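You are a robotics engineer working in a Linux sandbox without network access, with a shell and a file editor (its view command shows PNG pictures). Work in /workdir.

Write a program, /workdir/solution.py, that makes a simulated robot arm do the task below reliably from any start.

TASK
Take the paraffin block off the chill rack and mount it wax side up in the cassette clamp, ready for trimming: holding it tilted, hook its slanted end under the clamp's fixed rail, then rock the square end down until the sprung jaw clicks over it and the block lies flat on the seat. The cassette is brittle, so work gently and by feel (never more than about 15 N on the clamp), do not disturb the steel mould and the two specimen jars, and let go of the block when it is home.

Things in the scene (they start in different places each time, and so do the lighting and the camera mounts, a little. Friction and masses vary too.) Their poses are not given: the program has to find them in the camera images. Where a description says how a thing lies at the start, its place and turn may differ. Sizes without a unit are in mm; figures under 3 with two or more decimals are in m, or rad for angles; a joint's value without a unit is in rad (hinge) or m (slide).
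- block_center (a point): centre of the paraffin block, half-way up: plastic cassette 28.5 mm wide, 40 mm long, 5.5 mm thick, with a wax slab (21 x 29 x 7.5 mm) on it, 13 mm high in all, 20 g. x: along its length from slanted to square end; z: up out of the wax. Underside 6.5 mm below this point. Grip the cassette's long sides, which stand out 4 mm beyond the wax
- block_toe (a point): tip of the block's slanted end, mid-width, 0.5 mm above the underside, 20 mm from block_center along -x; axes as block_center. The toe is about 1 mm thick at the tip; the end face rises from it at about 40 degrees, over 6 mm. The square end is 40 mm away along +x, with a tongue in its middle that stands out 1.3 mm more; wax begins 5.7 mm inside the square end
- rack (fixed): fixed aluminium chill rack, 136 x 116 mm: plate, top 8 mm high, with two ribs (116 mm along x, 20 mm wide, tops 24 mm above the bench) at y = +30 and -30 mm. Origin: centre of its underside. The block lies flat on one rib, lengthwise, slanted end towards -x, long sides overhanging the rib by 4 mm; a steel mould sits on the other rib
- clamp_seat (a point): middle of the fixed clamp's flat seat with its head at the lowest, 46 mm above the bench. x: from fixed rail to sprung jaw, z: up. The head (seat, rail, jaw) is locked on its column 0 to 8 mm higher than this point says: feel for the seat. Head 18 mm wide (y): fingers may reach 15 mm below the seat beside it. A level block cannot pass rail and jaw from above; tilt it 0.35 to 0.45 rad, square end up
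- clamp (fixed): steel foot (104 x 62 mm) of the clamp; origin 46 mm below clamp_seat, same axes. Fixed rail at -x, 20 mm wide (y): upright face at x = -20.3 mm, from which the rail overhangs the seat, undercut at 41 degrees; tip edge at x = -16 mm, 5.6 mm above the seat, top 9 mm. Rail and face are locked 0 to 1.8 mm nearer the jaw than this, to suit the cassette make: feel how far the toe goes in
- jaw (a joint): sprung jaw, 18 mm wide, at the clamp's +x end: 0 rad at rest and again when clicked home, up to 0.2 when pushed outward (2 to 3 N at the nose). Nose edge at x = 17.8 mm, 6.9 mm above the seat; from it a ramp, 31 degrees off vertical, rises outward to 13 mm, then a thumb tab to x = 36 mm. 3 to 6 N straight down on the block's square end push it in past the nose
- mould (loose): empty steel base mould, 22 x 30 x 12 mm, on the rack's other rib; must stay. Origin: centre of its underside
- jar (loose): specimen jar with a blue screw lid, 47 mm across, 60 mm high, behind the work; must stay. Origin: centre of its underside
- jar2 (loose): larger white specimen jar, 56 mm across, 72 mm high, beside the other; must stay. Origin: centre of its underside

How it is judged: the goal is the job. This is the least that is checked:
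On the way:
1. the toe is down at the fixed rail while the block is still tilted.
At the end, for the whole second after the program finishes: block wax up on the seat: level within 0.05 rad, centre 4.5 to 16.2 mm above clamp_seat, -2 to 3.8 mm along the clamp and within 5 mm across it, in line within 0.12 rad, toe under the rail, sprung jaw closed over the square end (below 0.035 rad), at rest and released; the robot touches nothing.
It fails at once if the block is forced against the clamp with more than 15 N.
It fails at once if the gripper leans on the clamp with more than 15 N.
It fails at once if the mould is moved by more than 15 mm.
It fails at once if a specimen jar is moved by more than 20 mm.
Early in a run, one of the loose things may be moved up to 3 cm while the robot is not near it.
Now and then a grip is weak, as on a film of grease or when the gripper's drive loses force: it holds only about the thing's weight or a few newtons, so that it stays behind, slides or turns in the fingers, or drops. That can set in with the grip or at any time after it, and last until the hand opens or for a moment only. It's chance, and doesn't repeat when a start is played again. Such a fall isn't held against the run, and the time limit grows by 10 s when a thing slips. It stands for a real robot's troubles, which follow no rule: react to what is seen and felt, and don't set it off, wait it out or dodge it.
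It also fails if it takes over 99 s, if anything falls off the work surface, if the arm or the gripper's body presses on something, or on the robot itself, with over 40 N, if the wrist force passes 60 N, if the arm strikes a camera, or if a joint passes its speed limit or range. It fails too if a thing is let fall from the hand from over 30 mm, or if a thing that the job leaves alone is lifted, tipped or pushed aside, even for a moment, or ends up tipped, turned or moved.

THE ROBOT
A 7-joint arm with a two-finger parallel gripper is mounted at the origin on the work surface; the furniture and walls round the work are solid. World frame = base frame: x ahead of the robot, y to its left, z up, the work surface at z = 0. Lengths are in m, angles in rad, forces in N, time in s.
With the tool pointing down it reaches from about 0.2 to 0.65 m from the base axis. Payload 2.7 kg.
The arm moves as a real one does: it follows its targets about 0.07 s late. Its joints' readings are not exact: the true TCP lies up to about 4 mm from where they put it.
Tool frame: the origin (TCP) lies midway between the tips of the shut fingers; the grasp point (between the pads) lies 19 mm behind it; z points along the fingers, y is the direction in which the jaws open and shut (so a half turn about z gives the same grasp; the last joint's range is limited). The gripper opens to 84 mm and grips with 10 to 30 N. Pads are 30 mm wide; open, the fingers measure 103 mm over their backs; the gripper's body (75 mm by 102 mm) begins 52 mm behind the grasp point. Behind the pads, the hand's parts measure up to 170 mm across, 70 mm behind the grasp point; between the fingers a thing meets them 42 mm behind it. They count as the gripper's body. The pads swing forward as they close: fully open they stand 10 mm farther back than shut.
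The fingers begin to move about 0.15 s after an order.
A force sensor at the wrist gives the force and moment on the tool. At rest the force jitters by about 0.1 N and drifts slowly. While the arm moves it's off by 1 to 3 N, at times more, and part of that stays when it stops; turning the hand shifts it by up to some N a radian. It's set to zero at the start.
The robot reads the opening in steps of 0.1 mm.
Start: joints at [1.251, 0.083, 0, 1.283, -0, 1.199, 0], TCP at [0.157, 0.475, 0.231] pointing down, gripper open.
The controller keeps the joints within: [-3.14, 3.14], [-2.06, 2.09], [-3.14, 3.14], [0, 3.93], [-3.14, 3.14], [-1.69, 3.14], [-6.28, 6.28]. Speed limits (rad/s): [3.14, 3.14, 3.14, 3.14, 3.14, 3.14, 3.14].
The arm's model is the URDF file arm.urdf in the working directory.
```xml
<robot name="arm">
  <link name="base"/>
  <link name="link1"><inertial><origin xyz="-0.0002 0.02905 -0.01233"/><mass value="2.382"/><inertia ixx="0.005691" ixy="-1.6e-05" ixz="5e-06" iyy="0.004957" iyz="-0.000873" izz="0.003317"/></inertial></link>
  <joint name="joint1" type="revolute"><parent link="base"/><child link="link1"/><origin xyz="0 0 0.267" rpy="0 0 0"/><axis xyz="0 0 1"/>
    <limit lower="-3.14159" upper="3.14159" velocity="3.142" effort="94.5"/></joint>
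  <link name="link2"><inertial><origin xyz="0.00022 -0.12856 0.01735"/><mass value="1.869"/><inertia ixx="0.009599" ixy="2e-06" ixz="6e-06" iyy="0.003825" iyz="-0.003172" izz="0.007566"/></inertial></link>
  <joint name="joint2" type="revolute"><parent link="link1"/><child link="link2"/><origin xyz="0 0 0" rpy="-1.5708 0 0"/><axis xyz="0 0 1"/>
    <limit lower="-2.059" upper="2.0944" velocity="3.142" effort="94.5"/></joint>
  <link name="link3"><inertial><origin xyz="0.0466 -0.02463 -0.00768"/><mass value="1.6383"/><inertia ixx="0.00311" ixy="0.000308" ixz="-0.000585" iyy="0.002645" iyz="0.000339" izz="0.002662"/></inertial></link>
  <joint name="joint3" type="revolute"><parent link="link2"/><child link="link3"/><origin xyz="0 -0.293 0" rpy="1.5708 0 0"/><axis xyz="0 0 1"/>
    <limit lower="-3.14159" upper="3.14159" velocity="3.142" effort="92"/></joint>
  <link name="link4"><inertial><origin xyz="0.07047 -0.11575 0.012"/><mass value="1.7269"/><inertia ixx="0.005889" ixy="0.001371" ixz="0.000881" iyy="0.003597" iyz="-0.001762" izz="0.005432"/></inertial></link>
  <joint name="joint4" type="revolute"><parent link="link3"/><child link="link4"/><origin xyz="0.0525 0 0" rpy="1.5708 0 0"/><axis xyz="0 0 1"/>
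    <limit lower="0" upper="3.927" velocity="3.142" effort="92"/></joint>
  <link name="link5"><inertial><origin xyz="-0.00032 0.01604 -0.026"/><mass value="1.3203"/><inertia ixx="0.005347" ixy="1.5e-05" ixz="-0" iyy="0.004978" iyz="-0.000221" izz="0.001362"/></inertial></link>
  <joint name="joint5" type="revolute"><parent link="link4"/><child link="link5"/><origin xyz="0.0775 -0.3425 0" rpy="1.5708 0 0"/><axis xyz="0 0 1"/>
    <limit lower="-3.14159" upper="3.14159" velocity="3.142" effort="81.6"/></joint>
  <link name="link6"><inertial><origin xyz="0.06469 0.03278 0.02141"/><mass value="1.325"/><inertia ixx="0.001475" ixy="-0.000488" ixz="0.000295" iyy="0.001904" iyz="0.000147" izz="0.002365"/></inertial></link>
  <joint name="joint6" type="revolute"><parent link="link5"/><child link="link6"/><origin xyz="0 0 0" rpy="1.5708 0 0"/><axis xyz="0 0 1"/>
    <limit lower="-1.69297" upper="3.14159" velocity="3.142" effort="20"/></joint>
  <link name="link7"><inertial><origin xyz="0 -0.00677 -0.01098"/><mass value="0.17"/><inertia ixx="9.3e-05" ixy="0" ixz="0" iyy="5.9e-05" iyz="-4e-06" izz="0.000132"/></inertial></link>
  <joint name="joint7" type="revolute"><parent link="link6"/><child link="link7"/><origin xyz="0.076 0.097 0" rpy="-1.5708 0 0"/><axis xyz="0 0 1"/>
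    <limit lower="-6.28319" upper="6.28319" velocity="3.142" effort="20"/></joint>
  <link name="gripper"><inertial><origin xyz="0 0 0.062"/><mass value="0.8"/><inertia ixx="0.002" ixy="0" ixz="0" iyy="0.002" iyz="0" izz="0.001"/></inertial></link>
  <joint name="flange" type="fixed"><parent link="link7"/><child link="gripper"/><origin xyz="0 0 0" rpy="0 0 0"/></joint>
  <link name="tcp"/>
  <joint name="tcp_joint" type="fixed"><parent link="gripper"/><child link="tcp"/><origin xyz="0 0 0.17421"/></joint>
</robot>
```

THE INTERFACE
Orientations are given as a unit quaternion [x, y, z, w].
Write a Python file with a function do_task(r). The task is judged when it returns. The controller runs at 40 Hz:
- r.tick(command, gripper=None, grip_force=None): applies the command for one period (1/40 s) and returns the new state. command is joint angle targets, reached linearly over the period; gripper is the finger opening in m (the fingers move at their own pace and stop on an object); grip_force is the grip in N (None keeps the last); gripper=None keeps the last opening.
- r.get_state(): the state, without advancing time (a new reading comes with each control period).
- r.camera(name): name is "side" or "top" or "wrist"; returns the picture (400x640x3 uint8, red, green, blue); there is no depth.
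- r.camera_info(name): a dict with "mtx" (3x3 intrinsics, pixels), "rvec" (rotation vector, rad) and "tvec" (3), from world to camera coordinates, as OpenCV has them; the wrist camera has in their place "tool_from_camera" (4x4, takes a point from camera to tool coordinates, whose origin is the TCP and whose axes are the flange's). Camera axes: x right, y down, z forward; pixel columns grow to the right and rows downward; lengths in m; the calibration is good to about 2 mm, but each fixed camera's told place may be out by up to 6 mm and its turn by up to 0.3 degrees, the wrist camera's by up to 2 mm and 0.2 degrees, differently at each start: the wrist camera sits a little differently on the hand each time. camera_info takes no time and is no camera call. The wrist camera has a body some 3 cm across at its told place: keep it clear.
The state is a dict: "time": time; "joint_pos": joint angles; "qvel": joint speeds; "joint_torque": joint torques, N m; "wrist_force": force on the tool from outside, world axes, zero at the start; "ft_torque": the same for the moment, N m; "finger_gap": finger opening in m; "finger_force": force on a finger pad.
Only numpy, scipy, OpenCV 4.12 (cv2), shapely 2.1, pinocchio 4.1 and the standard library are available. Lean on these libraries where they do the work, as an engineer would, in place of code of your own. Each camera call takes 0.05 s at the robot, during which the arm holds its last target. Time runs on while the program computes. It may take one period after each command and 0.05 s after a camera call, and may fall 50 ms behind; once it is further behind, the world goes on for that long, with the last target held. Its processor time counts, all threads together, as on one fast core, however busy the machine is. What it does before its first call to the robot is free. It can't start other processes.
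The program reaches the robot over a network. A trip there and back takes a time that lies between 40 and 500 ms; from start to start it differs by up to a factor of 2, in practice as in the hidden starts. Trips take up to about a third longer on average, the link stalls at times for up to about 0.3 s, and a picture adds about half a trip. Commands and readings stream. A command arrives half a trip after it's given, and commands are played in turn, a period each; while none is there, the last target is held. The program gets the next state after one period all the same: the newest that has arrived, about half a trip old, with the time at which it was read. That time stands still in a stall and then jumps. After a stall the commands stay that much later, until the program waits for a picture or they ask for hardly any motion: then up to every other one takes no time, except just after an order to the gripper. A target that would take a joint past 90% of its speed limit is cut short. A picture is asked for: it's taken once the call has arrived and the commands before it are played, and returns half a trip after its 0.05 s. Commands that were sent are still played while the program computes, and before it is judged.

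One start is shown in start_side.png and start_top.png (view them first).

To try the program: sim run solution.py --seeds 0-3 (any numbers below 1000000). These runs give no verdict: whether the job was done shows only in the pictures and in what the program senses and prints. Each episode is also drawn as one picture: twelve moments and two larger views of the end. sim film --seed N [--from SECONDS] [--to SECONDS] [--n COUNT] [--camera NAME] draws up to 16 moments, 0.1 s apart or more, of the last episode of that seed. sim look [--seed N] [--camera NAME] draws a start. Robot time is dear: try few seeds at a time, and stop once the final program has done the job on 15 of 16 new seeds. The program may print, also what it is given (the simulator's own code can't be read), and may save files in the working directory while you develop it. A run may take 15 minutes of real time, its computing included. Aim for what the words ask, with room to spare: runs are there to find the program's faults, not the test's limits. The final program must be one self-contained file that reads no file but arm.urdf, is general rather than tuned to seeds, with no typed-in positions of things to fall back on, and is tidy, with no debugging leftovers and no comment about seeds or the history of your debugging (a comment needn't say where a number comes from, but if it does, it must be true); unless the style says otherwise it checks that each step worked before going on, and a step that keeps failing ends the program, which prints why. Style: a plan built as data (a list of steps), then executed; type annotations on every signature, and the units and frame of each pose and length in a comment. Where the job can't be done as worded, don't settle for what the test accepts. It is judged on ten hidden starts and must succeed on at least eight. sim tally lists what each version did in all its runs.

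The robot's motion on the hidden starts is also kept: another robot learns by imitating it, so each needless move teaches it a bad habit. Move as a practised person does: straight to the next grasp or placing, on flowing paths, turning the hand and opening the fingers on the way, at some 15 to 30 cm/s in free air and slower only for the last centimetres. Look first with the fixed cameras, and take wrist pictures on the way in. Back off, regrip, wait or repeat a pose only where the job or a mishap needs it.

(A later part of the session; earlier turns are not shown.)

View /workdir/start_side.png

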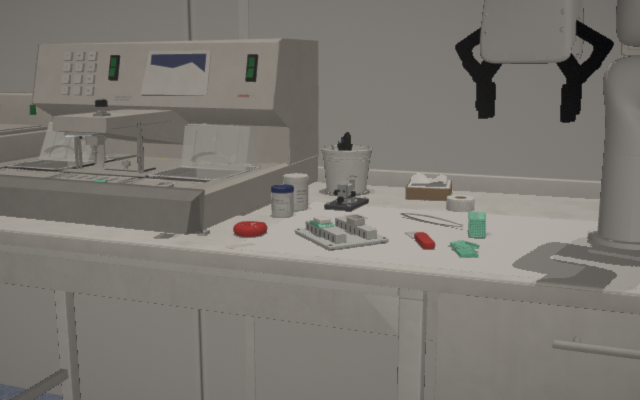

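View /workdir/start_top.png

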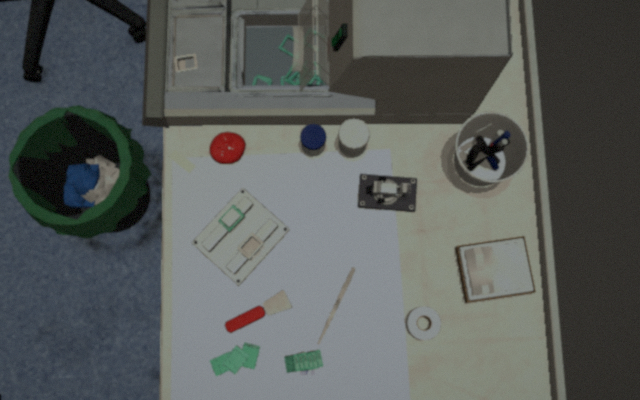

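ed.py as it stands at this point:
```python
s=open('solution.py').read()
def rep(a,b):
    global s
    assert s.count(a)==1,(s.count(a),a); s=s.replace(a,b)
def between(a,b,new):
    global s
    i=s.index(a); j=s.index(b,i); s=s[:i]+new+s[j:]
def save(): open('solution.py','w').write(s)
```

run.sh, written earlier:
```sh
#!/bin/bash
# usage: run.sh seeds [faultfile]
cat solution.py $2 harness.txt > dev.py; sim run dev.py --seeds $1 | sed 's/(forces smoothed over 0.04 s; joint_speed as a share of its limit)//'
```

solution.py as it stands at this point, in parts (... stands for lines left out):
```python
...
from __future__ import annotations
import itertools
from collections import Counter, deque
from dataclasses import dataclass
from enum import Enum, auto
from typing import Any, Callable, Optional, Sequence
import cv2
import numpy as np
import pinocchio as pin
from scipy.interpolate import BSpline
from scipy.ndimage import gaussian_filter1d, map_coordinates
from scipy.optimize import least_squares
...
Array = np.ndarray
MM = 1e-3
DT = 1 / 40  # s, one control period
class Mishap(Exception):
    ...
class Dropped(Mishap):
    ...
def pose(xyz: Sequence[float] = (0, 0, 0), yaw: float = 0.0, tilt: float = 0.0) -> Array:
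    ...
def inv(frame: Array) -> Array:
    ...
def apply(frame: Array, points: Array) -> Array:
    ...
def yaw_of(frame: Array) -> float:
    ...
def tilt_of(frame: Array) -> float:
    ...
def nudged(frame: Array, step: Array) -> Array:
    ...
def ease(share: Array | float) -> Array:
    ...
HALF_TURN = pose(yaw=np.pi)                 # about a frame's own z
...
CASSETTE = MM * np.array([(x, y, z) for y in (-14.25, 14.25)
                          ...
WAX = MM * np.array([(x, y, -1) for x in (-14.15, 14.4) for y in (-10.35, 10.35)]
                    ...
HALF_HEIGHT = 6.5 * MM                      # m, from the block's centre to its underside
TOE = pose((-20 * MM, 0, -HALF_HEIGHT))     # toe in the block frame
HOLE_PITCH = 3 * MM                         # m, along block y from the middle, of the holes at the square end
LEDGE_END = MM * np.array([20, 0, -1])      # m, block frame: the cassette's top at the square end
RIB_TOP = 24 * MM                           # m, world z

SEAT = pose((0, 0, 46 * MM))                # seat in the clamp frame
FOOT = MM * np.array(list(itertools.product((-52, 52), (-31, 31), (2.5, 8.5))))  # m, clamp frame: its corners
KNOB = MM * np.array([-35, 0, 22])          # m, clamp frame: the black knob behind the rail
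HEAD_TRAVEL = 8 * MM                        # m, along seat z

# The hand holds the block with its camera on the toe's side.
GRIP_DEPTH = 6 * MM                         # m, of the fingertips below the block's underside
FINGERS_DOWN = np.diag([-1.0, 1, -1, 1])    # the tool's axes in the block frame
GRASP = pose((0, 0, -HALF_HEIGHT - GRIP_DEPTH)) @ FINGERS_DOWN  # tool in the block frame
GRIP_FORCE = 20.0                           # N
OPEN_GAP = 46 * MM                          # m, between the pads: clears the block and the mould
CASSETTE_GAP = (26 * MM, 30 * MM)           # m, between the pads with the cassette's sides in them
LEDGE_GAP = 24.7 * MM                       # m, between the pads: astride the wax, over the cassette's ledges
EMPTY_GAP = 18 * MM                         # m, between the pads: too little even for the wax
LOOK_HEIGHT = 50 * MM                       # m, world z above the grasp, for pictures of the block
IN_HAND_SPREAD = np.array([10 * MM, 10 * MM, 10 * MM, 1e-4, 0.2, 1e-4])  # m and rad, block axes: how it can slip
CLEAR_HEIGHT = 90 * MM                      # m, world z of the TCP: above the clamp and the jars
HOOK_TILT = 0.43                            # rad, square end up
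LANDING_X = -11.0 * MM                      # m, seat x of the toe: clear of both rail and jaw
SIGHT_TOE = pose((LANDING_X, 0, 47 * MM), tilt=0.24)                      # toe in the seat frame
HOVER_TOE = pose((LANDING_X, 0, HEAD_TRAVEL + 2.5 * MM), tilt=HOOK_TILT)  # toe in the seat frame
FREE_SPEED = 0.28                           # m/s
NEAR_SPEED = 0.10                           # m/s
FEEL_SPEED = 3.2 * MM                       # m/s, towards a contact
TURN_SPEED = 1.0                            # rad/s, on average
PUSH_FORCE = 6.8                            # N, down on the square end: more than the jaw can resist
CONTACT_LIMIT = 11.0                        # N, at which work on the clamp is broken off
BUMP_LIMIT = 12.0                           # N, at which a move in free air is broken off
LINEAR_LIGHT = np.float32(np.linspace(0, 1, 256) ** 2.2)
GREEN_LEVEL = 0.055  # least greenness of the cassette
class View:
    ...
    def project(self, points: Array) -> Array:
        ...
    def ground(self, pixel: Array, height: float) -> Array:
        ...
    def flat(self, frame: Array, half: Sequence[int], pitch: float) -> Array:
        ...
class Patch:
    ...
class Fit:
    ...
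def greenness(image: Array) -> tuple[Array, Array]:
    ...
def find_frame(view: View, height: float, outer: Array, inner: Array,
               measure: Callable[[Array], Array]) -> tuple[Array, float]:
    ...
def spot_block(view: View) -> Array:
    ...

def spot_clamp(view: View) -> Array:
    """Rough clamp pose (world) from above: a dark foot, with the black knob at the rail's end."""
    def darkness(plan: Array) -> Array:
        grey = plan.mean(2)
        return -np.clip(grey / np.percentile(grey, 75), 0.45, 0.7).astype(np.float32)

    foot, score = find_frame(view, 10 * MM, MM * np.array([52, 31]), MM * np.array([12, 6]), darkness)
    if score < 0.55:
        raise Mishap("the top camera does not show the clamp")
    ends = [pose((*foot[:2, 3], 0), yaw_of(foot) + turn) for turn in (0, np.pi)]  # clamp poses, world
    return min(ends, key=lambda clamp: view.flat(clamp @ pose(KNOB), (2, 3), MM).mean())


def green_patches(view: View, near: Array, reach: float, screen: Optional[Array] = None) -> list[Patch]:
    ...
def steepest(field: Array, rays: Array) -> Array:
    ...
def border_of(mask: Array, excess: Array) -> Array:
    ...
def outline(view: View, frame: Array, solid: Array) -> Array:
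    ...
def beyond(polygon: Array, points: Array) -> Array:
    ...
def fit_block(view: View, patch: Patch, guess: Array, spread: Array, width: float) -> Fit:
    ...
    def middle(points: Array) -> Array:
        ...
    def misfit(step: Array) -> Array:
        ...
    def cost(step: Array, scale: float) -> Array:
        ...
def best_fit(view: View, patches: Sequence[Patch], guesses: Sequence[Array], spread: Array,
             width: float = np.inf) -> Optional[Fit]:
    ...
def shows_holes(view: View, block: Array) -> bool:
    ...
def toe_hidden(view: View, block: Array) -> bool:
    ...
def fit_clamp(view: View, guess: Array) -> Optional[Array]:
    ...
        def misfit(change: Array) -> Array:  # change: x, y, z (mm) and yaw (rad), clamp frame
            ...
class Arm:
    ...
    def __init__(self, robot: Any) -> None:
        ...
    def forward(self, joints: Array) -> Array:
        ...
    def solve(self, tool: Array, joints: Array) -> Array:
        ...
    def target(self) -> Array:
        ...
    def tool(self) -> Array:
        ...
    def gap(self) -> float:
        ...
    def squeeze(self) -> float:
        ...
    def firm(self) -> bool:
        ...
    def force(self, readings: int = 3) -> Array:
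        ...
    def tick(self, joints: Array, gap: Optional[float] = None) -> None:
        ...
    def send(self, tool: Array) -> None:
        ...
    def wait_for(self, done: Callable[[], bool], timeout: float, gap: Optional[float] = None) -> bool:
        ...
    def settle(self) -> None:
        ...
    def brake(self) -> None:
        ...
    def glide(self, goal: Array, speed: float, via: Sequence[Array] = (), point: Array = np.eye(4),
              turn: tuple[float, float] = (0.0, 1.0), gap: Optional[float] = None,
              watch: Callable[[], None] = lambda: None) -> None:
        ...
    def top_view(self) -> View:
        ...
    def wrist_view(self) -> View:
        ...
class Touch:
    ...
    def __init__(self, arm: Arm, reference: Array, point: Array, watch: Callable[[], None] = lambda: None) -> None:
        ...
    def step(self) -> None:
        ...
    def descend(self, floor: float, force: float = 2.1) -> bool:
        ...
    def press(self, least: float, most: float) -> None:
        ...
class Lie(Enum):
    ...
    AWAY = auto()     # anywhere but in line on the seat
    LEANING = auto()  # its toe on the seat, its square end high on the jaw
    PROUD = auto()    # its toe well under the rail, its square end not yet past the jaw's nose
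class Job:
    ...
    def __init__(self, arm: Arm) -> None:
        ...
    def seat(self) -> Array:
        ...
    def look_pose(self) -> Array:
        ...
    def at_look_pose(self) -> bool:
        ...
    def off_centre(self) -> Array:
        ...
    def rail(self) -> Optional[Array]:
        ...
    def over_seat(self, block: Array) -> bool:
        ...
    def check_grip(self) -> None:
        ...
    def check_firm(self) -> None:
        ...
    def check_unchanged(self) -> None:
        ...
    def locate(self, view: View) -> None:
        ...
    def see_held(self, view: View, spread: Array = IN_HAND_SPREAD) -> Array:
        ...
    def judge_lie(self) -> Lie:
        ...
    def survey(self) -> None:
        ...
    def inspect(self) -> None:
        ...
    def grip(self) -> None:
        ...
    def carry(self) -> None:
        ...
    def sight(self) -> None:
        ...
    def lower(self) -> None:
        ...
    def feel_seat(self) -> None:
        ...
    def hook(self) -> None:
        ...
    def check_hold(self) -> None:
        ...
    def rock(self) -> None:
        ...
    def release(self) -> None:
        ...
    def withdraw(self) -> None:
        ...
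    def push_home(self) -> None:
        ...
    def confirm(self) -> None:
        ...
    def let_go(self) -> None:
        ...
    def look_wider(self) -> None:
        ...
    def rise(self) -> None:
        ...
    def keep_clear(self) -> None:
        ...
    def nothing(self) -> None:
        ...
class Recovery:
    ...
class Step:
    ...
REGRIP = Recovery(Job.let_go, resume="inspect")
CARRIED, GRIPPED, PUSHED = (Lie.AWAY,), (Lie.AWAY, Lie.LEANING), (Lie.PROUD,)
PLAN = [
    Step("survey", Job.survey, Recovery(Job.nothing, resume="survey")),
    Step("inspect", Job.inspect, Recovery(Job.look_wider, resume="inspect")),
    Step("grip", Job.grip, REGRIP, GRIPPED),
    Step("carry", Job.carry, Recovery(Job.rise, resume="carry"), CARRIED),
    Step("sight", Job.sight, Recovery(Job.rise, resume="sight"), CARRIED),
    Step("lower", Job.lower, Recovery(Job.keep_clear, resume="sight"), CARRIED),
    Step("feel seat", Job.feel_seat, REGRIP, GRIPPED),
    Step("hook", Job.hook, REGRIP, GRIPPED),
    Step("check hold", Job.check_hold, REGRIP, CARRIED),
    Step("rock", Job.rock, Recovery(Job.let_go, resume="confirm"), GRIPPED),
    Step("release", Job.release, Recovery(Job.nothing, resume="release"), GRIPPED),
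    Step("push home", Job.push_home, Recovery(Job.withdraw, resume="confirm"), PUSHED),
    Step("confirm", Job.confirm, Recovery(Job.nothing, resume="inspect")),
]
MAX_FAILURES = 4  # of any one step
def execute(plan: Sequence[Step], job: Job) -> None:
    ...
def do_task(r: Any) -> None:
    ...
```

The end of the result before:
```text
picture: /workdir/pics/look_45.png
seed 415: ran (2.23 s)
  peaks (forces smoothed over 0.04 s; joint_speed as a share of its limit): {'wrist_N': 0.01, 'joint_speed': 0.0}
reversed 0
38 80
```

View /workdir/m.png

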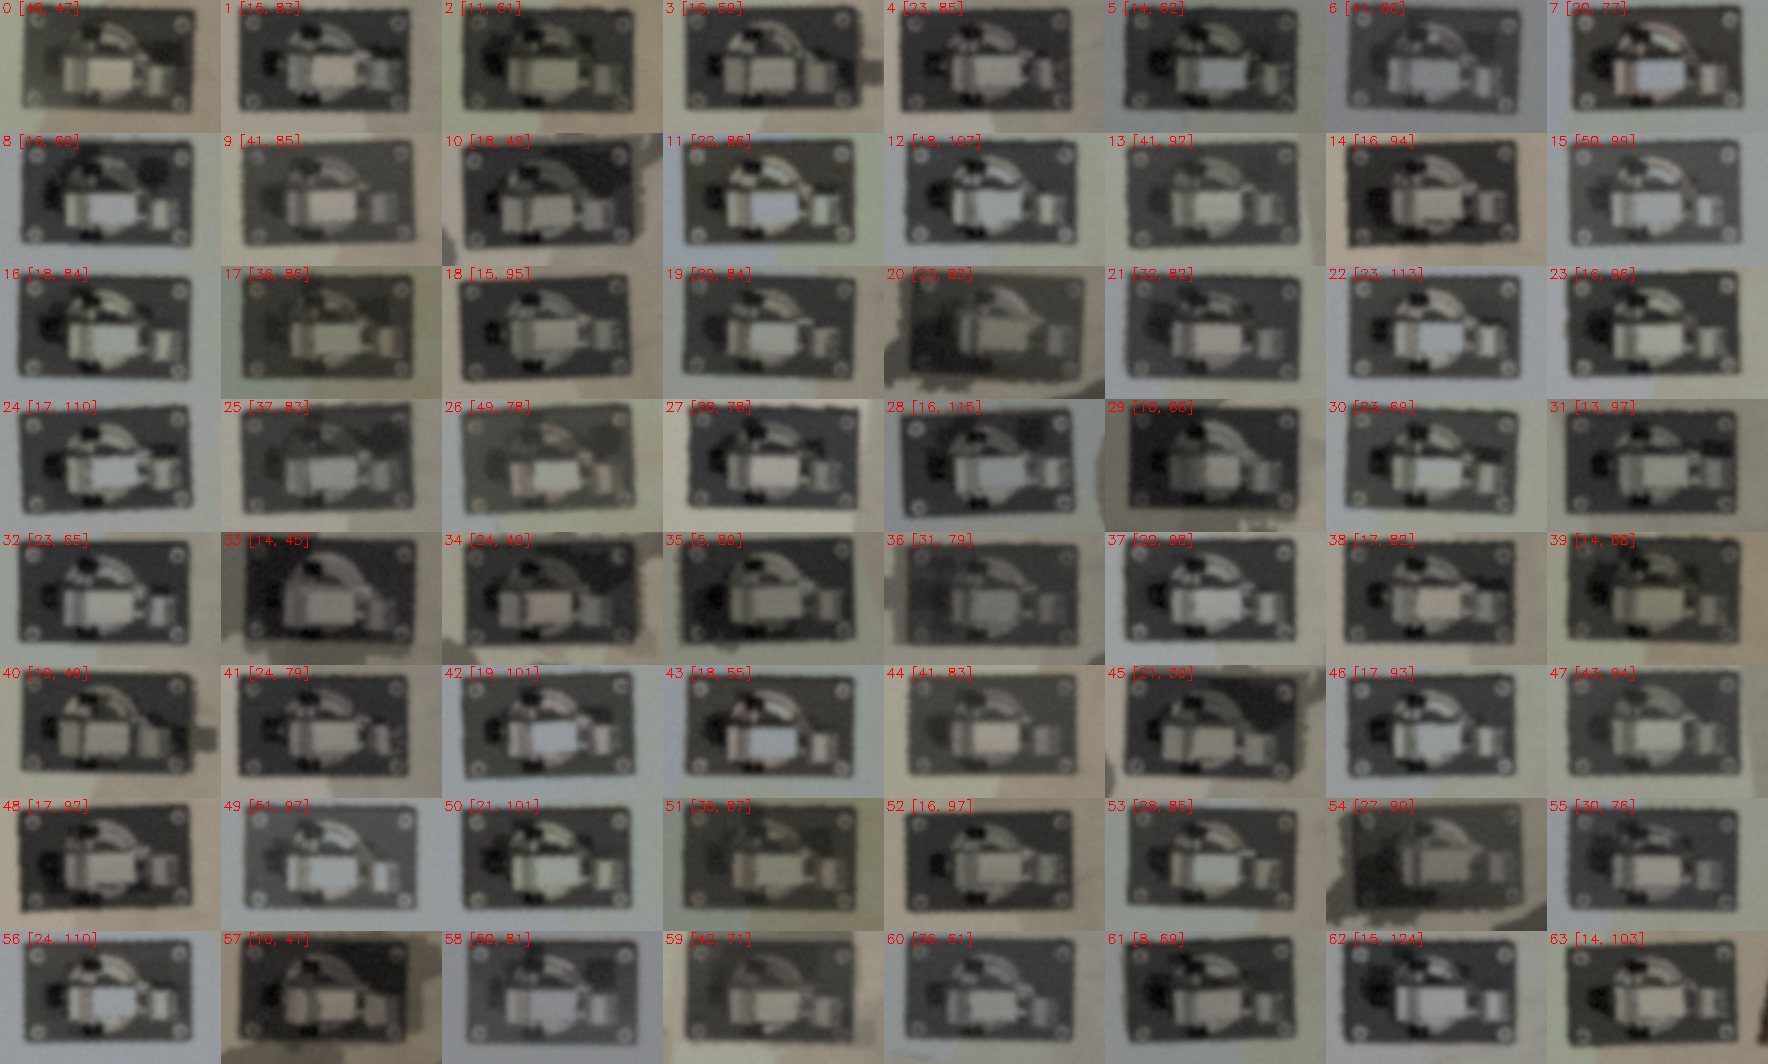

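```bash
cd /workdir && cat > v26.py <<'E'
from solution import *
import pickle
T=pickle.load(open('tops.pkl','rb'))
def val(p,half):
    return np.array([[np.log(View(im,m).flat(c@pose(yaw=a)@pose(MM*np.array(p)),half,MM).mean()+5) for a in(0,np.pi)] for im,m,c,_ in T])
k=val((-35,0,22),(2,3)); kd=k[:,1]-k[:,0]; print('knob',np.sort(kd)[:5].round(2),np.median(kd).round(2))
for x in(29,31,33,35):
  for half in((3,6),(4,7)):
    t=val((x,0,63),half); td=t[:,0]-t[:,1]; s=td+kd
    print(x,half,'tab',np.sort(td)[:4].round(2),np.median(td).round(2),'both',np.sort(s)[:4].round(2),np.median(s).round(2))
E
python3 v26.py
```

```text
knob [-0.03  0.43  0.44  0.45  0.47] 1.12
29 (3, 6) tab [-0.28 -0.23 -0.17 -0.16] 0.24 both [0.07 0.24 0.4  0.48] 1.33
29 (4, 7) tab [-0.26 -0.15 -0.1  -0.1 ] 0.23 both [0.06 0.26 0.45 0.52] 1.33
31 (3, 6) tab [-0.19 -0.15 -0.1  -0.08] 0.42 both [0.11 0.33 0.47 0.56] 1.48
31 (4, 7) tab [-0.19 -0.13 -0.07 -0.07] 0.37 both [0.08 0.33 0.48 0.55] 1.46
33 (3, 6) tab [0.01 0.04 0.05 0.08] 0.54 both [0.09 0.53 0.61 0.66] 1.61
33 (4, 7) tab [-0.05 -0.01  0.01  0.04] 0.48 both [0.06 0.47 0.55 0.61] 1.57
35 (3, 6) tab [0.02 0.09 0.21 0.22] 0.54 both [-0.01  0.68  0.73  0.73] 1.62
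35 (4, 7) tab [0.01 0.05 0.15 0.2 ] 0.51 both [-0.02  0.67  0.67  0.67] 1.6
```

```bash
cd /workdir && cat > v27.py <<'E'
from solution import *
import pickle
T=pickle.load(open('tops.pkl','rb'))
P=np.array([View(im,m).flat(c@pose((0,0,.056)),(60,24),MM).mean(2) for im,m,c,_ in T]).astype(np.float32)
P=(P-P[:,12:-12,15:-15].mean((1,2),keepdims=True))/P[:,12:-12,15:-15].std((1,2),keepdims=True)
M=P.mean(0)
for it in range(3):
    A=[]
    for p in P:
        _,_,_,(x,y)=cv2.minMaxLoc(cv2.matchTemplate(p,M[8:-8,14:-14],cv2.TM_CCOEFF_NORMED)); A.append(np.roll(p,(8-y,14-x),(0,1)))
    M=np.mean(A,0)
print([(x-60,round(float(v),1)) for x,v in enumerate(M[19:30].mean(0)) if x%2==0])
f=lambda a:cv2.resize(np.uint8(np.clip(a*50+110,0,255)),None,fx=7,fy=7)
cv2.imwrite('m.png',np.vstack([f(M),f(P[0]),f(P[7])]))
E
python3 v27.py
```

View /workdir/m.png

```text
[(-60, 1.5), (-58, 1.4), (-56, 0.8), (-54, -0.1), (-52, -0.7), (-50, -0.9), (-48, -0.9), (-46, -1.0), (-44, -1.0), (-42, -1.2), (-40, -1.4), (-38, -1.5), (-36, -1.5), (-34, -1.5), (-32, -1.4), (-30, -0.9), (-28, -0.0), (-26, 0.7), (-24, 0.8), (-22, 0.5), (-20, 0.3), (-18, 0.3), (-16, 0.6), (-14, 1.0), (-12, 1.4), (-10, 1.5), (-8, 1.6), (-6, 1.6), (-4, 1.6), (-2, 1.6), (0, 1.6), (2, 1.6), (4, 1.6), (6, 1.6), (8, 1.6), (10, 1.4), (12, 0.7), (14, -0.1), (16, -0.4), (18, -0.4), (20, -0.2), (22, 0.2), (24, 0.7), (26, 1.0), (28, 0.9), (30, 0.6), (32, 0.1), (34, -0.1), (36, -0.3), (38, -0.6), (40, -0.9), (42, -0.8), (44, -0.2), (46, 0.6), (48, 1.2), (50, 1.4), (52, 1.4), (54, 1.5), (56, 1.5), (58, 1.5), (60, 1.4)]
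```

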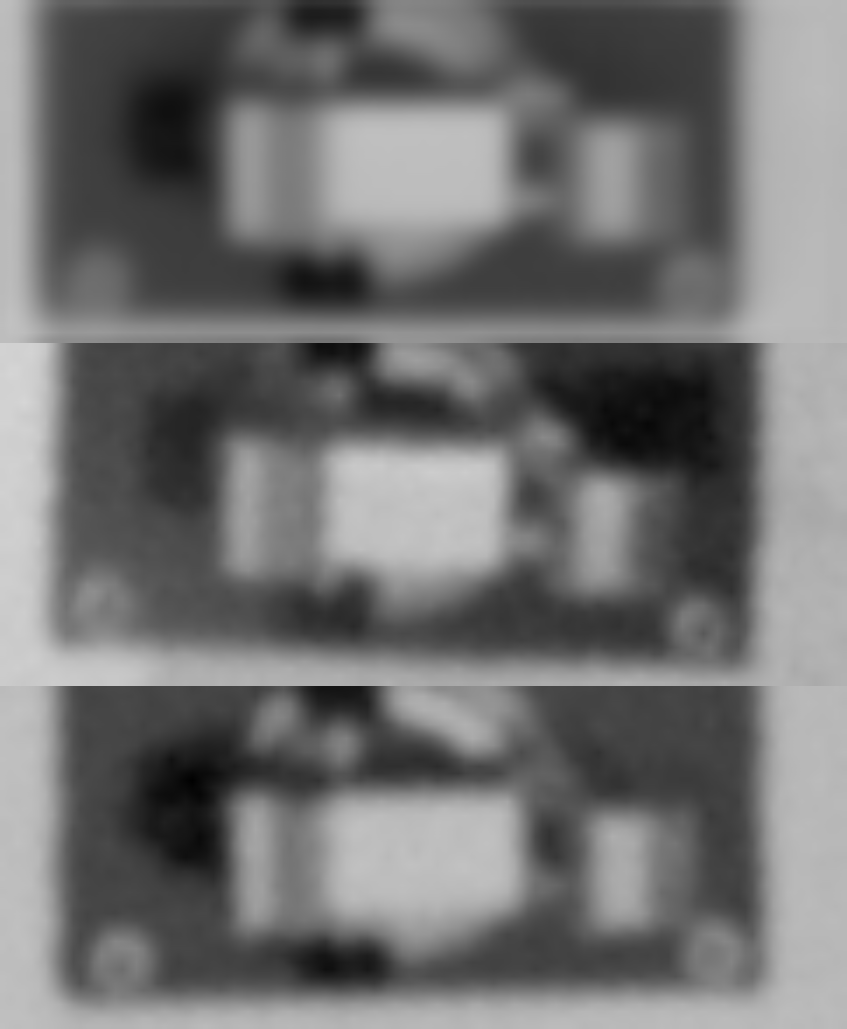

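```bash
cd /workdir && cat > v28.py <<'E'
from solution import *
import pickle
T=pickle.load(open('tops.pkl','rb'))
def shade(v,c,prof,zz,sh):
    xs=np.arange(-38,37); t=np.float32(np.interp(xs,*prof))[None].repeat(13,0)
    p=v.flat(c@pose((-0*MM,0,zz)),(38+sh,10),MM).mean(2,np.float32)[:,:-2]
    return cv2.matchTemplate(p,t,cv2.TM_CCOEFF_NORMED).max()
profs={'full':((-31,-27,-16,-12,11,15,20,24,30,38),(0,.65,.65,1,1,.35,.35,.75,.7,.25)),
'm1':((-30,-26,-15,-11,12,16,21,25,31,39),(0,.65,.65,1,1,.35,.35,.75,.7,.25)),
'deep':((-30,-26,-15,-11,12,16,21,25,33,39),(0,.7,.7,1,1,.2,.2,.7,.7,.4))}
for nm,pr in profs.items():
  for sh in(3,4,6):
    s=np.array([[shade(View(im,m),c@pose(yaw=a),pr,.056,sh) for a in(0,np.pi)] for im,m,c,_ in T]); d=s[:,0]-s[:,1]
    print(nm,sh,'true min',s[:,0].min().round(2),'margin',np.sort(d)[:5].round(2),np.argsort(d)[:3],'med',np.median(d).round(2),'case0',s[0].round(2))
E
python3 v28.py
```

```text
full 3 true min 0.88 margin [0.14 0.15 0.15 0.15 0.17] [10 34 45] med 0.34 case0 [0.93 0.76]
full 4 true min 0.88 margin [0.14 0.15 0.15 0.15 0.17] [10 34 45] med 0.34 case0 [0.93 0.76]
full 6 true min 0.88 margin [0.14 0.15 0.15 0.15 0.16] [10 34 45] med 0.34 case0 [0.93 0.76]
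m1 3 true min 0.86 margin [0.11 0.13 0.13 0.15 0.16] [45 34 10] med 0.32 case0 [0.93 0.77]
m1 4 true min 0.88 margin [0.13 0.13 0.14 0.15 0.16] [10 34 45] med 0.32 case0 [0.93 0.77]
m1 6 true min 0.88 margin [0.13 0.13 0.14 0.15 0.16] [10 34 45] med 0.32 case0 [0.93 0.77]
deep 3 true min 0.82 margin [0.12 0.14 0.14 0.19 0.2 ] [45 10 34] med 0.39 case0 [0.91 0.7 ]
deep 4 true min 0.83 margin [0.14 0.15 0.15 0.17 0.19] [10 34 45] med 0.39 case0 [0.91 0.7 ]
deep 6 true min 0.83 margin [0.14 0.14 0.15 0.15 0.19] [29 10 34] med 0.39 case0 [0.91 0.7 ]
```

```bash
cd /workdir && python3 - <<'E'
from ed import *
rep("KNOB = MM * np.array([-35, 0, 22])          # m, clamp frame: the black knob behind the rail\n","")
rep("""HEAD_TRAVEL = 8 * MM                        # m, along seat z
""","""HEAD_TRAVEL = 8 * MM                        # m, along seat z
# How pale the head looks from above, against seat x (m): black knob, rail, seat, dark gap, thumb tab.
HEAD_SHADES = (MM * np.array([-31, -27, -16, -12, 11, 15, 20, 24, 30, 38]),
               np.array([0.0, 0.65, 0.65, 1.0, 1.0, 0.35, 0.35, 0.75, 0.7, 0.25]))
""")
rep("from above: a dark foot, with the black knob at the rail's end.","from above: a dark foot, turned the way that the shades of its head show.")
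rep("""    foot, score = find_frame(view, 10 * MM""","""    def likeness(clamp: Array) -> float:
        plan = view.flat(clamp @ SEAT @ pose((0, 0, 10 * MM)), (43, 10), MM).mean(2, np.float32)
        template = np.tile(np.float32(np.interp(np.arange(-38, 39) * MM, *HEAD_SHADES)), (13, 1))
        return float(cv2.matchTemplate(plan, template, cv2.TM_CCOEFF_NORMED).max())

    foot, score = find_frame(view, 10 * MM""")
rep("    return min(ends, key=lambda clamp: view.flat(clamp @ pose(KNOB), (2, 3), MM).mean())","    return max(ends, key=likeness)")
save()
E
python3 - <<'E'
import sys; sys.path.insert(0,'/workdir')
from solution import *
import pickle
T=pickle.load(open('/workdir/tops.pkl','rb')); print(sum(abs(yaw_of(inv(c)@spot_clamp(View(im,m))))<.1 for im,m,c,_ in T),len(T))
E
sim film --seed 412 --from 9 --to 14 --n 8 --camera wrist; ./run.sh 415
```

View /workdir/pics/part_6_412.png

```text
80 80
picture: /workdir/pics/part_6_412.png
seed 415: ran (20.97 s, 0.06 s of it while the program computed)
  peaks : {'wrist_N': 6.22, 'joint_speed': 0.45}
  printed:
    0.0 survey  | 3.4 inspect [560.39  98.78  30.57] yaw -0.90 tilt 0.00 AWAY
    5.0 grip  | 6.8 carry  | 7.4 sight clamp [ 496.71 -151.43    0.49] -1.97 held [ 0.58 -1.45 -0.16] -0.000
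    8.6 lower  | 12.3 feel seat [-10.98   0.04   2.17] | 14.6 hook [-15.91   0.06   2.28] | 15.1 check hold [-0.03 -0.01  0.33] -0.015 | 17.6 rock [-18.37   0.44   2.22]
    19.0 release  | 19.5 confirm [1.75 0.07 0.45] tilt -0.031 yaw 0.000
    The block is mounted.
    /workdir/d/r_1799227435.872.pkl
seed 415 drawn, picture: /workdir/pics/film_84_415.png
1 run
```

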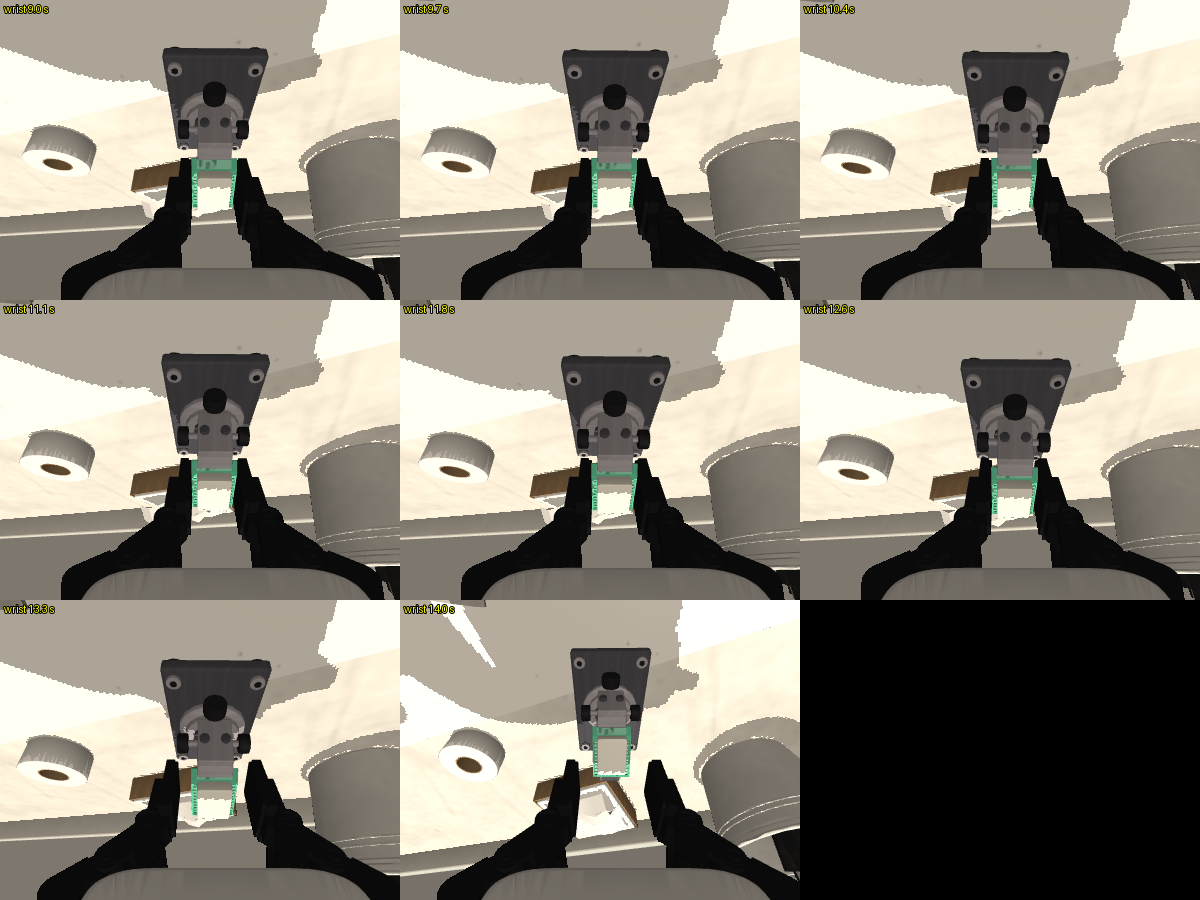

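```bash
cd /workdir && awk 'length>120{print FNR}' solution.py; md5sum solution.py; for s in 500-507 508-515; do sim run solution.py --seeds $s | grep -v "drawn\|printed" | sed 's/(forces smoothed over 0.04 s; joint_speed as a share of its limit)//'; done
```

```text
b51c90dd039544818c33d04bd673d1a4  solution.py
seed 500: ran (18.39 s, 0.05 s of it while the program computed)
  peaks : {'wrist_N': 5.81, 'joint_speed': 0.5}
    The block is mounted.
seed 501: ran (19.24 s, 0.06 s of it while the program computed)
  peaks : {'wrist_N': 6.59, 'joint_speed': 0.3}
    The block is mounted.
seed 502: ran (21.08 s, 0.05 s of it while the program computed)
  peaks : {'wrist_N': 6.13, 'joint_speed': 0.39}
    The block is mounted.
seed 503: ran (24.82 s, 0.06 s of it while the program computed)
  peaks : {'wrist_N': 10.05, 'joint_speed': 0.71}
    11.7 s, check hold: the block moved in the fingers: 5.2 mm, -0.07 rad
    15.4 s, feel seat: the grip is not firm: 4 N at 28.3 mm
    The block is mounted.
seed 504: ran (19.99 s, 0.07 s of it while the program computed)
  peaks : {'wrist_N': 6.45, 'joint_speed': 0.51}
    The block is mounted.
seed 505: ran (21.18 s, 0.07 s of it while the program computed)
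  peaks : {'wrist_N': 6.98, 'joint_speed': 0.57}
    The block is mounted.
seed 506: ran (21.05 s, 0.05 s of it while the program computed)
  peaks : {'wrist_N': 5.6, 'joint_speed': 0.41}
    The block is mounted.
seed 507: ran (21.32 s, 0.05 s of it while the program computed)
  peaks : {'wrist_N': 5.5, 'joint_speed': 0.44}
    The block is mounted.
8 run
seed 508: ran (19.89 s, 0.13 s of it while the program computed)
  peaks : {'wrist_N': 5.96, 'joint_speed': 0.32}
    The block is mounted.
seed 509: ran (25.17 s, 0.07 s of it while the program computed)
  peaks : {'wrist_N': 6.79, 'joint_speed': 0.47}
    5.6 s, carry: the block slipped out of the fingers
    The block is mounted.
seed 510: ran (18.3 s, 0.06 s of it while the program computed)
  peaks : {'wrist_N': 7.17, 'joint_speed': 0.42}
    The block is mounted.
seed 511: ran (19.36 s, 0.06 s of it while the program computed)
  peaks : {'wrist_N': 5.39, 'joint_speed': 0.52}
    The block is mounted.
seed 512: ran (18.39 s, 0.07 s of it while the program computed)
  peaks : {'wrist_N': 5.79, 'joint_speed': 0.65}
    The block is mounted.
seed 513: ran (21.73 s, 0.08 s of it while the program computed)
  peaks : {'wrist_N': 6.68, 'joint_speed': 0.39}
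    5.2 s, carry: the block slipped out of the fingers
    The block is mounted.
seed 514: ran (19.65 s, 0.07 s of it while the program computed)
  peaks : {'wrist_N': 5.34, 'joint_speed': 0.41}
    The block is mounted.
seed 515: ran (19.8 s, 0.07 s of it while the program computed)
  peaks : {'wrist_N': 6.68, 'joint_speed': 0.26}
    The block is mounted.
8 run
```

```bash
cd /workdir && python3 - <<'E'
import cv2,glob,numpy as np
W=[];T=[]
for s in range(500,516):
    im=cv2.imread(glob.glob(f'pics/film_*_{s}.png')[0]); w=cv2.resize(im[800:970,240:400],None,fx=1.45,fy=1.45,interpolation=cv2.INTER_CUBIC); t=cv2.resize(im[800:1046,760:992],(w.shape[1],w.shape[0]))
    cv2.putText(w,str(s),(3,18),0,.6,(0,0,255),2); W.append(np.hstack([w,t]))
cv2.imwrite('m.png',np.vstack([np.hstack(W[i:i+4]) for i in range(0,16,4)]))
E
sim film --seed 503 --from 9 --to 21 --n 12 --camera wrist; sim film --seed 509 --from 4.4 --to 9 --n 8 --camera wrist; sim film --seed 513 --from 4 --to 8.5 --n 8 --camera wrist; sim tally | tail -8
```

View /workdir/m.png

```text
picture: /workdir/pics/part_7_503.png
picture: /workdir/pics/part_8_509.png
picture: /workdir/pics/part_9_513.png
version 30, dev.py: 1 runs, on seeds 310; peak wrist force 9 N, highest fall 0 mm, largest shift of a thing to be left alone 0 mm
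version 31, dev.py: 1 runs, on seeds 311; peak wrist force 12 N, highest fall 0 mm, largest shift of a thing to be left alone 0 mm
version 32, dev.py: 1 runs, on seeds 311; peak wrist force 8 N, highest fall 0 mm, largest shift of a thing to be left alone 0 mm
version 33, dev.py: 1 runs, on seeds 312; peak wrist force 9 N, highest fall 0 mm, largest shift of a thing to be left alone 0 mm
version 34, solution.py: 16 runs, on seeds 400-415; peak wrist force 13 N, highest fall 6 mm, largest shift of a thing to be left alone 0 mm
version 35, p3.py: 1 runs, on seeds 415; peak wrist force 0 N, highest fall 0 mm, largest shift of a thing to be left alone 0 mm
version 36, dev.py: 1 runs, on seeds 415; peak wrist force 6 N, highest fall 0 mm, largest shift of a thing to be left alone 0 mm
version 37, solution.py as it stands: 16 runs, on seeds 500-515; peak wrist force 10 N, highest fall 0 mm, largest shift of a thing to be left alone 0 mm
```

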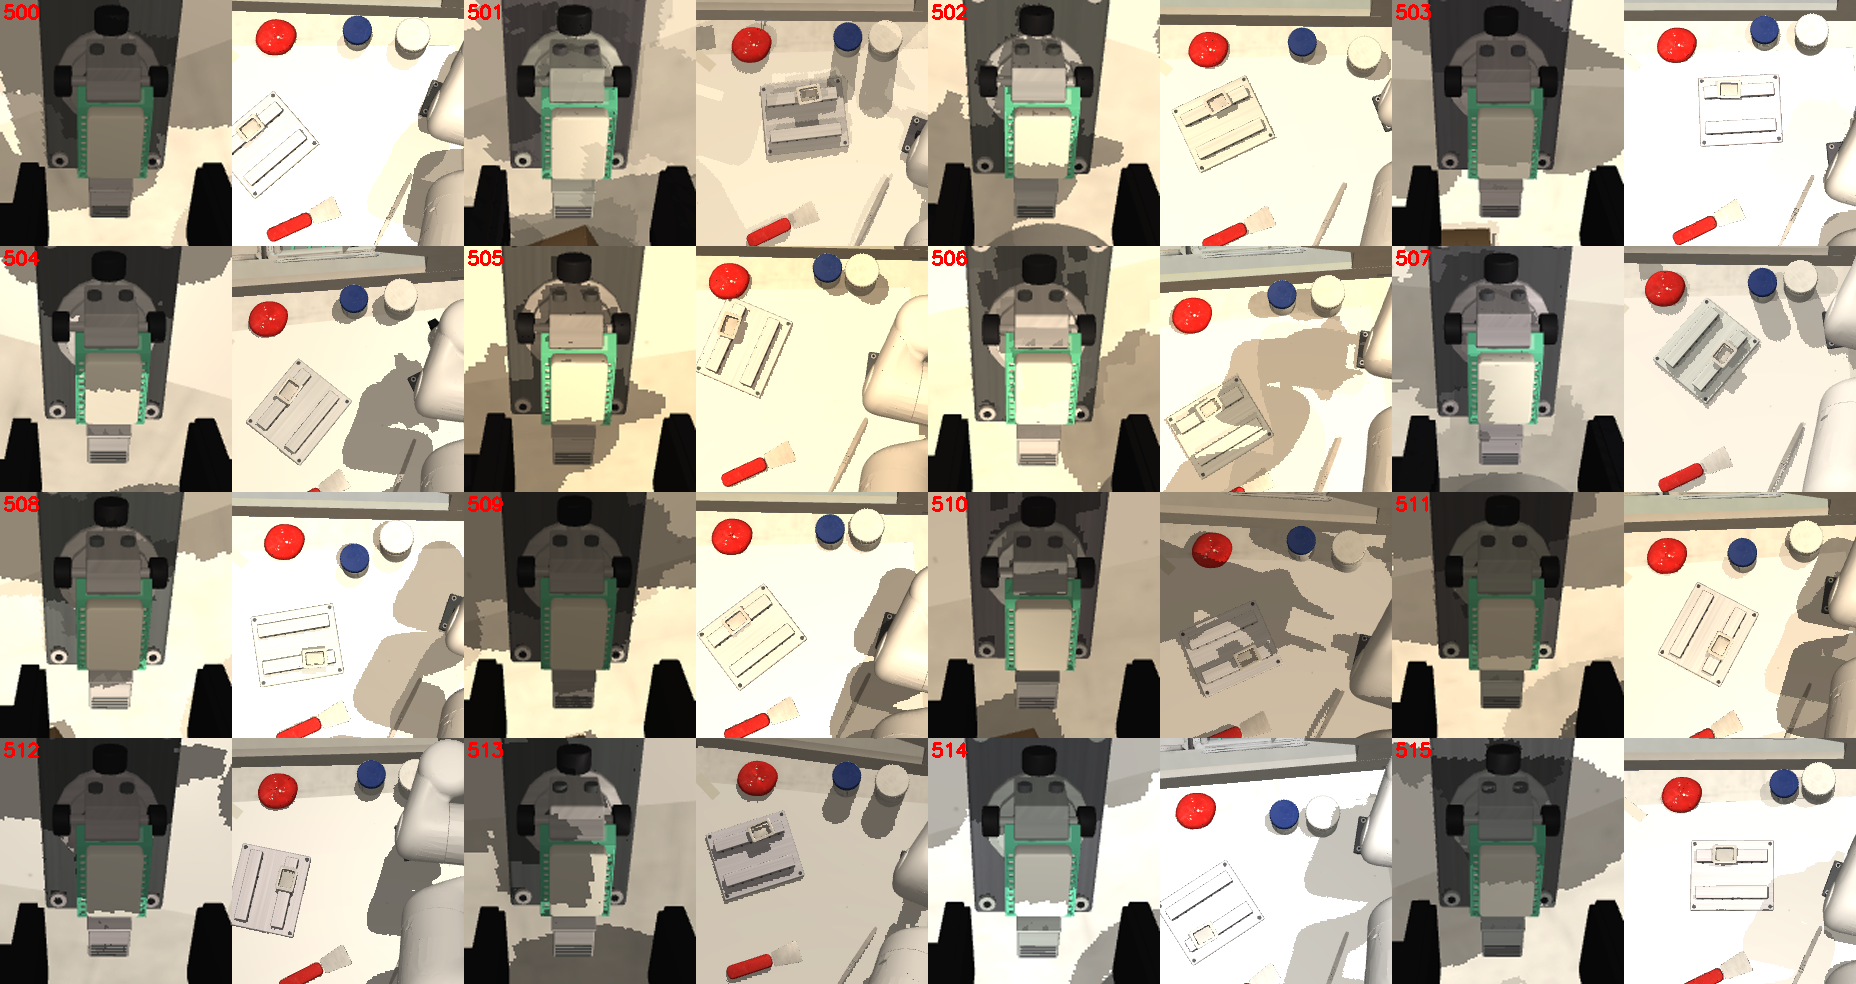

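```bash
cd /workdir && python3 - <<'E'
import cv2,numpy as np
I=[cv2.imread(f'pics/{n}.png') for n in('part_7_503','part_8_509','part_9_513')]
I=[cv2.resize(i,(900,int(i.shape[0]*900/i.shape[1]))) for i in I]; H=max(I[0].shape[0],I[1].shape[0]+I[2].shape[0])
o=np.zeros((H,1800,3),np.uint8); o[:I[0].shape[0],:900]=I[0]; o[:I[1].shape[0],900:]=I[1]; o[I[1].shape[0]:I[1].shape[0]+I[2].shape[0],900:]=I[2]; cv2.imwrite('m.png',o)
E
sim tally | head -30 | cut -c1-200; grep -n -i "seed\|debug\|TODO\|open(" solution.py; md5sum solution.py
```

View /workdir/m.png

```text
versions 1-25: 58 runs
version 26, dev.py: 1 runs, on seeds 310; peak wrist force 8 N, highest fall 0 mm, largest shift of a thing to be left alone 0 mm
version 27, dev.py: 1 runs, on seeds 311; peak wrist force 18 N, highest fall 0 mm, largest shift of a thing to be left alone 0 mm
version 28, dev.py: 1 runs, on seeds 311; peak wrist force 9 N, highest fall 0 mm, largest shift of a thing to be left alone 0 mm
version 29, dev.py: 1 runs, on seeds 310; peak wrist force 7 N, highest fall 0 mm, largest shift of a thing to be left alone 0 mm
version 30, dev.py: 1 runs, on seeds 310; peak wrist force 9 N, highest fall 0 mm, largest shift of a thing to be left alone 0 mm
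version 31, dev.py: 1 runs, on seeds 311; peak wrist force 12 N, highest fall 0 mm, largest shift of a thing to be left alone 0 mm
version 32, dev.py: 1 runs, on seeds 311; peak wrist force 8 N, highest fall 0 mm, largest shift of a thing to be left alone 0 mm
version 33, dev.py: 1 runs, on seeds 312; peak wrist force 9 N, highest fall 0 mm, largest shift of a thing to be left alone 0 mm
version 34, solution.py: 16 runs, on seeds 400-415; peak wrist force 13 N, highest fall 6 mm, largest shift of a thing to be left alone 0 mm
version 35, p3.py: 1 runs, on seeds 415; peak wrist force 0 N, highest fall 0 mm, largest shift of a thing to be left alone 0 mm
version 36, dev.py: 1 runs, on seeds 415; peak wrist force 6 N, highest fall 0 mm, largest shift of a thing to be left alone 0 mm
version 37, solution.py as it stands: 16 runs, on seeds 500-515; peak wrist force 10 N, highest fall 0 mm, largest shift of a thing to be left alone 0 mm
b51c90dd039544818c33d04bd673d1a4  solution.py
```

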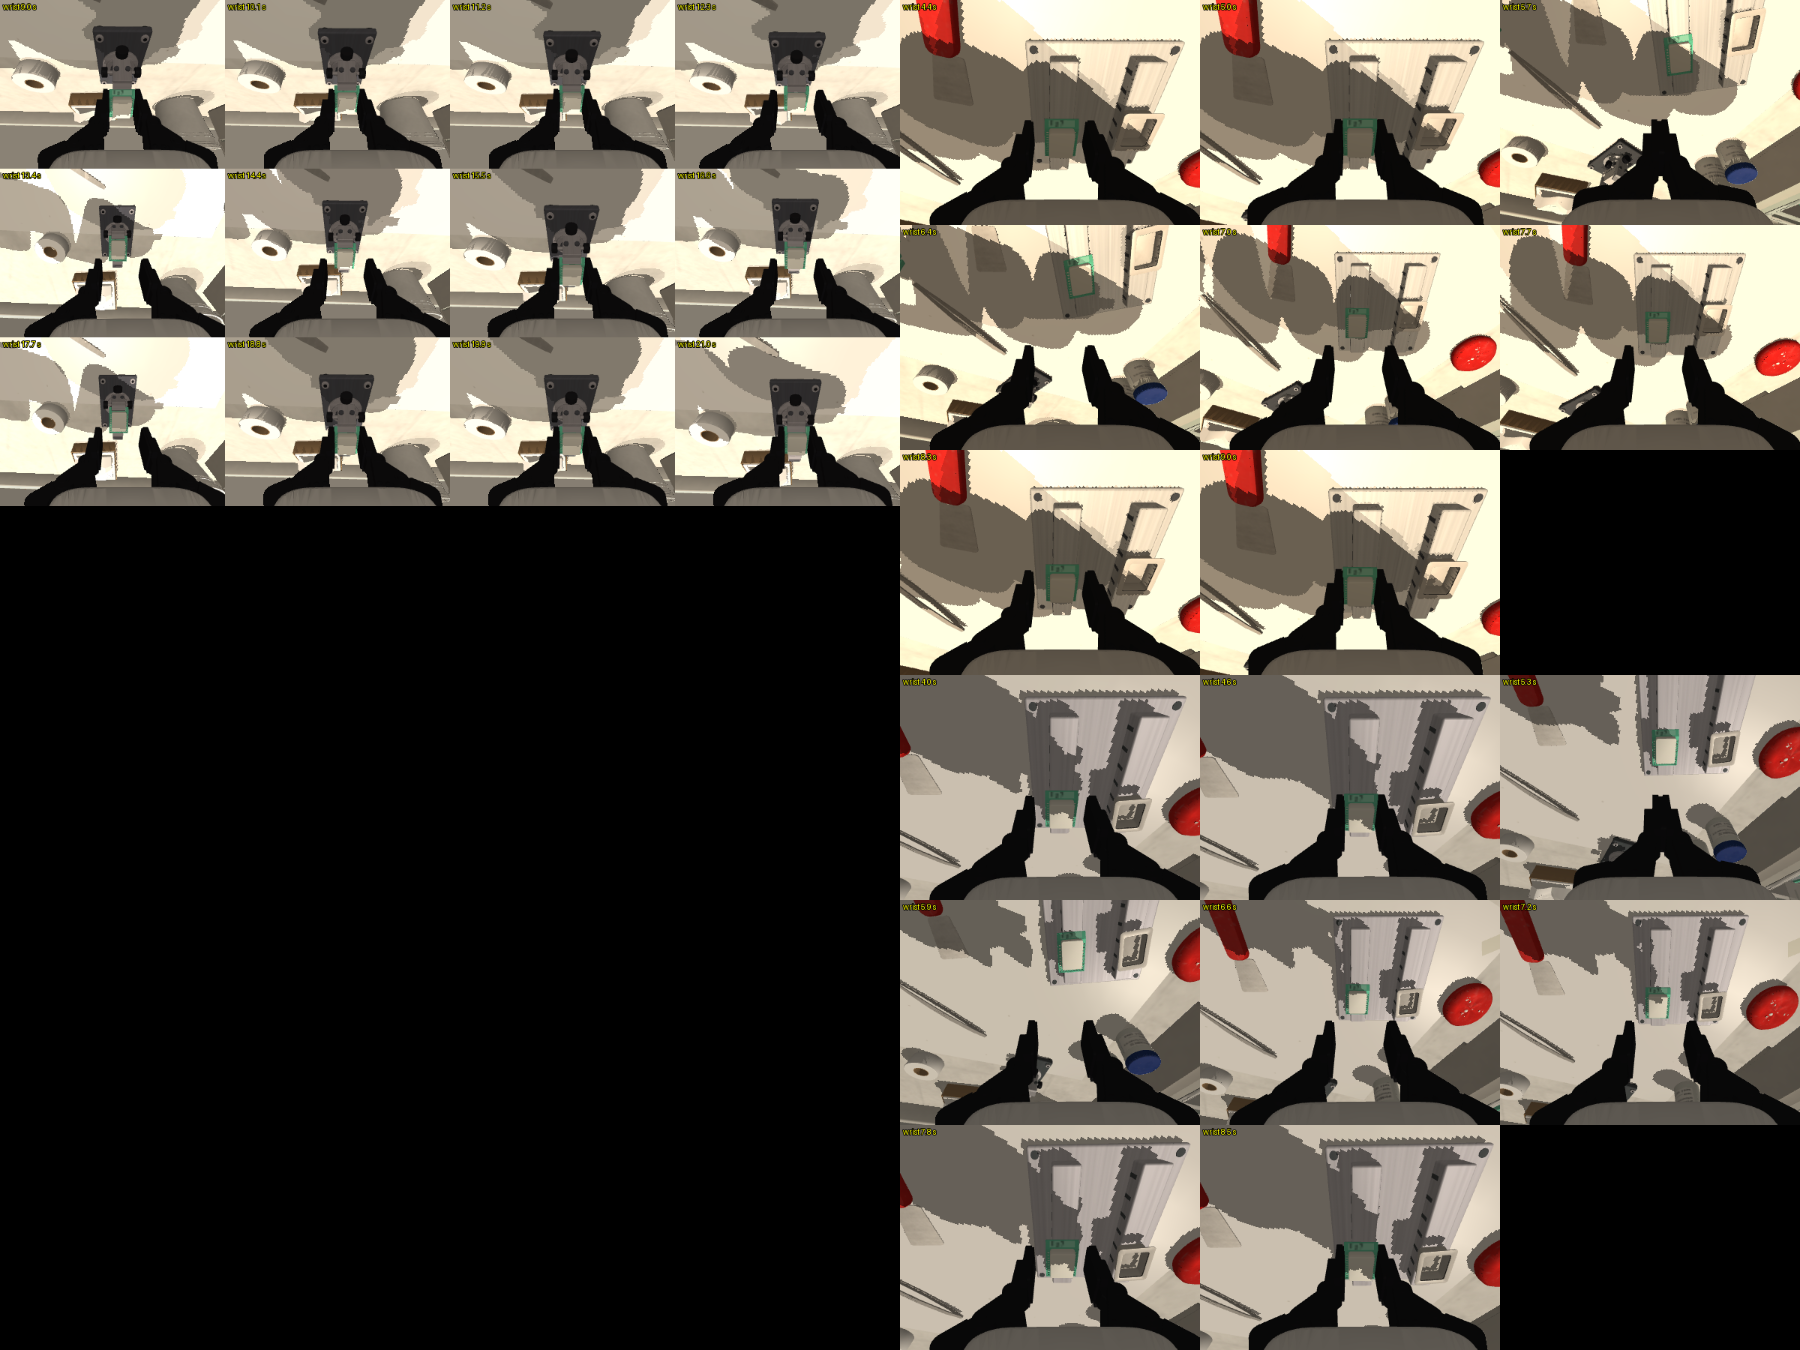

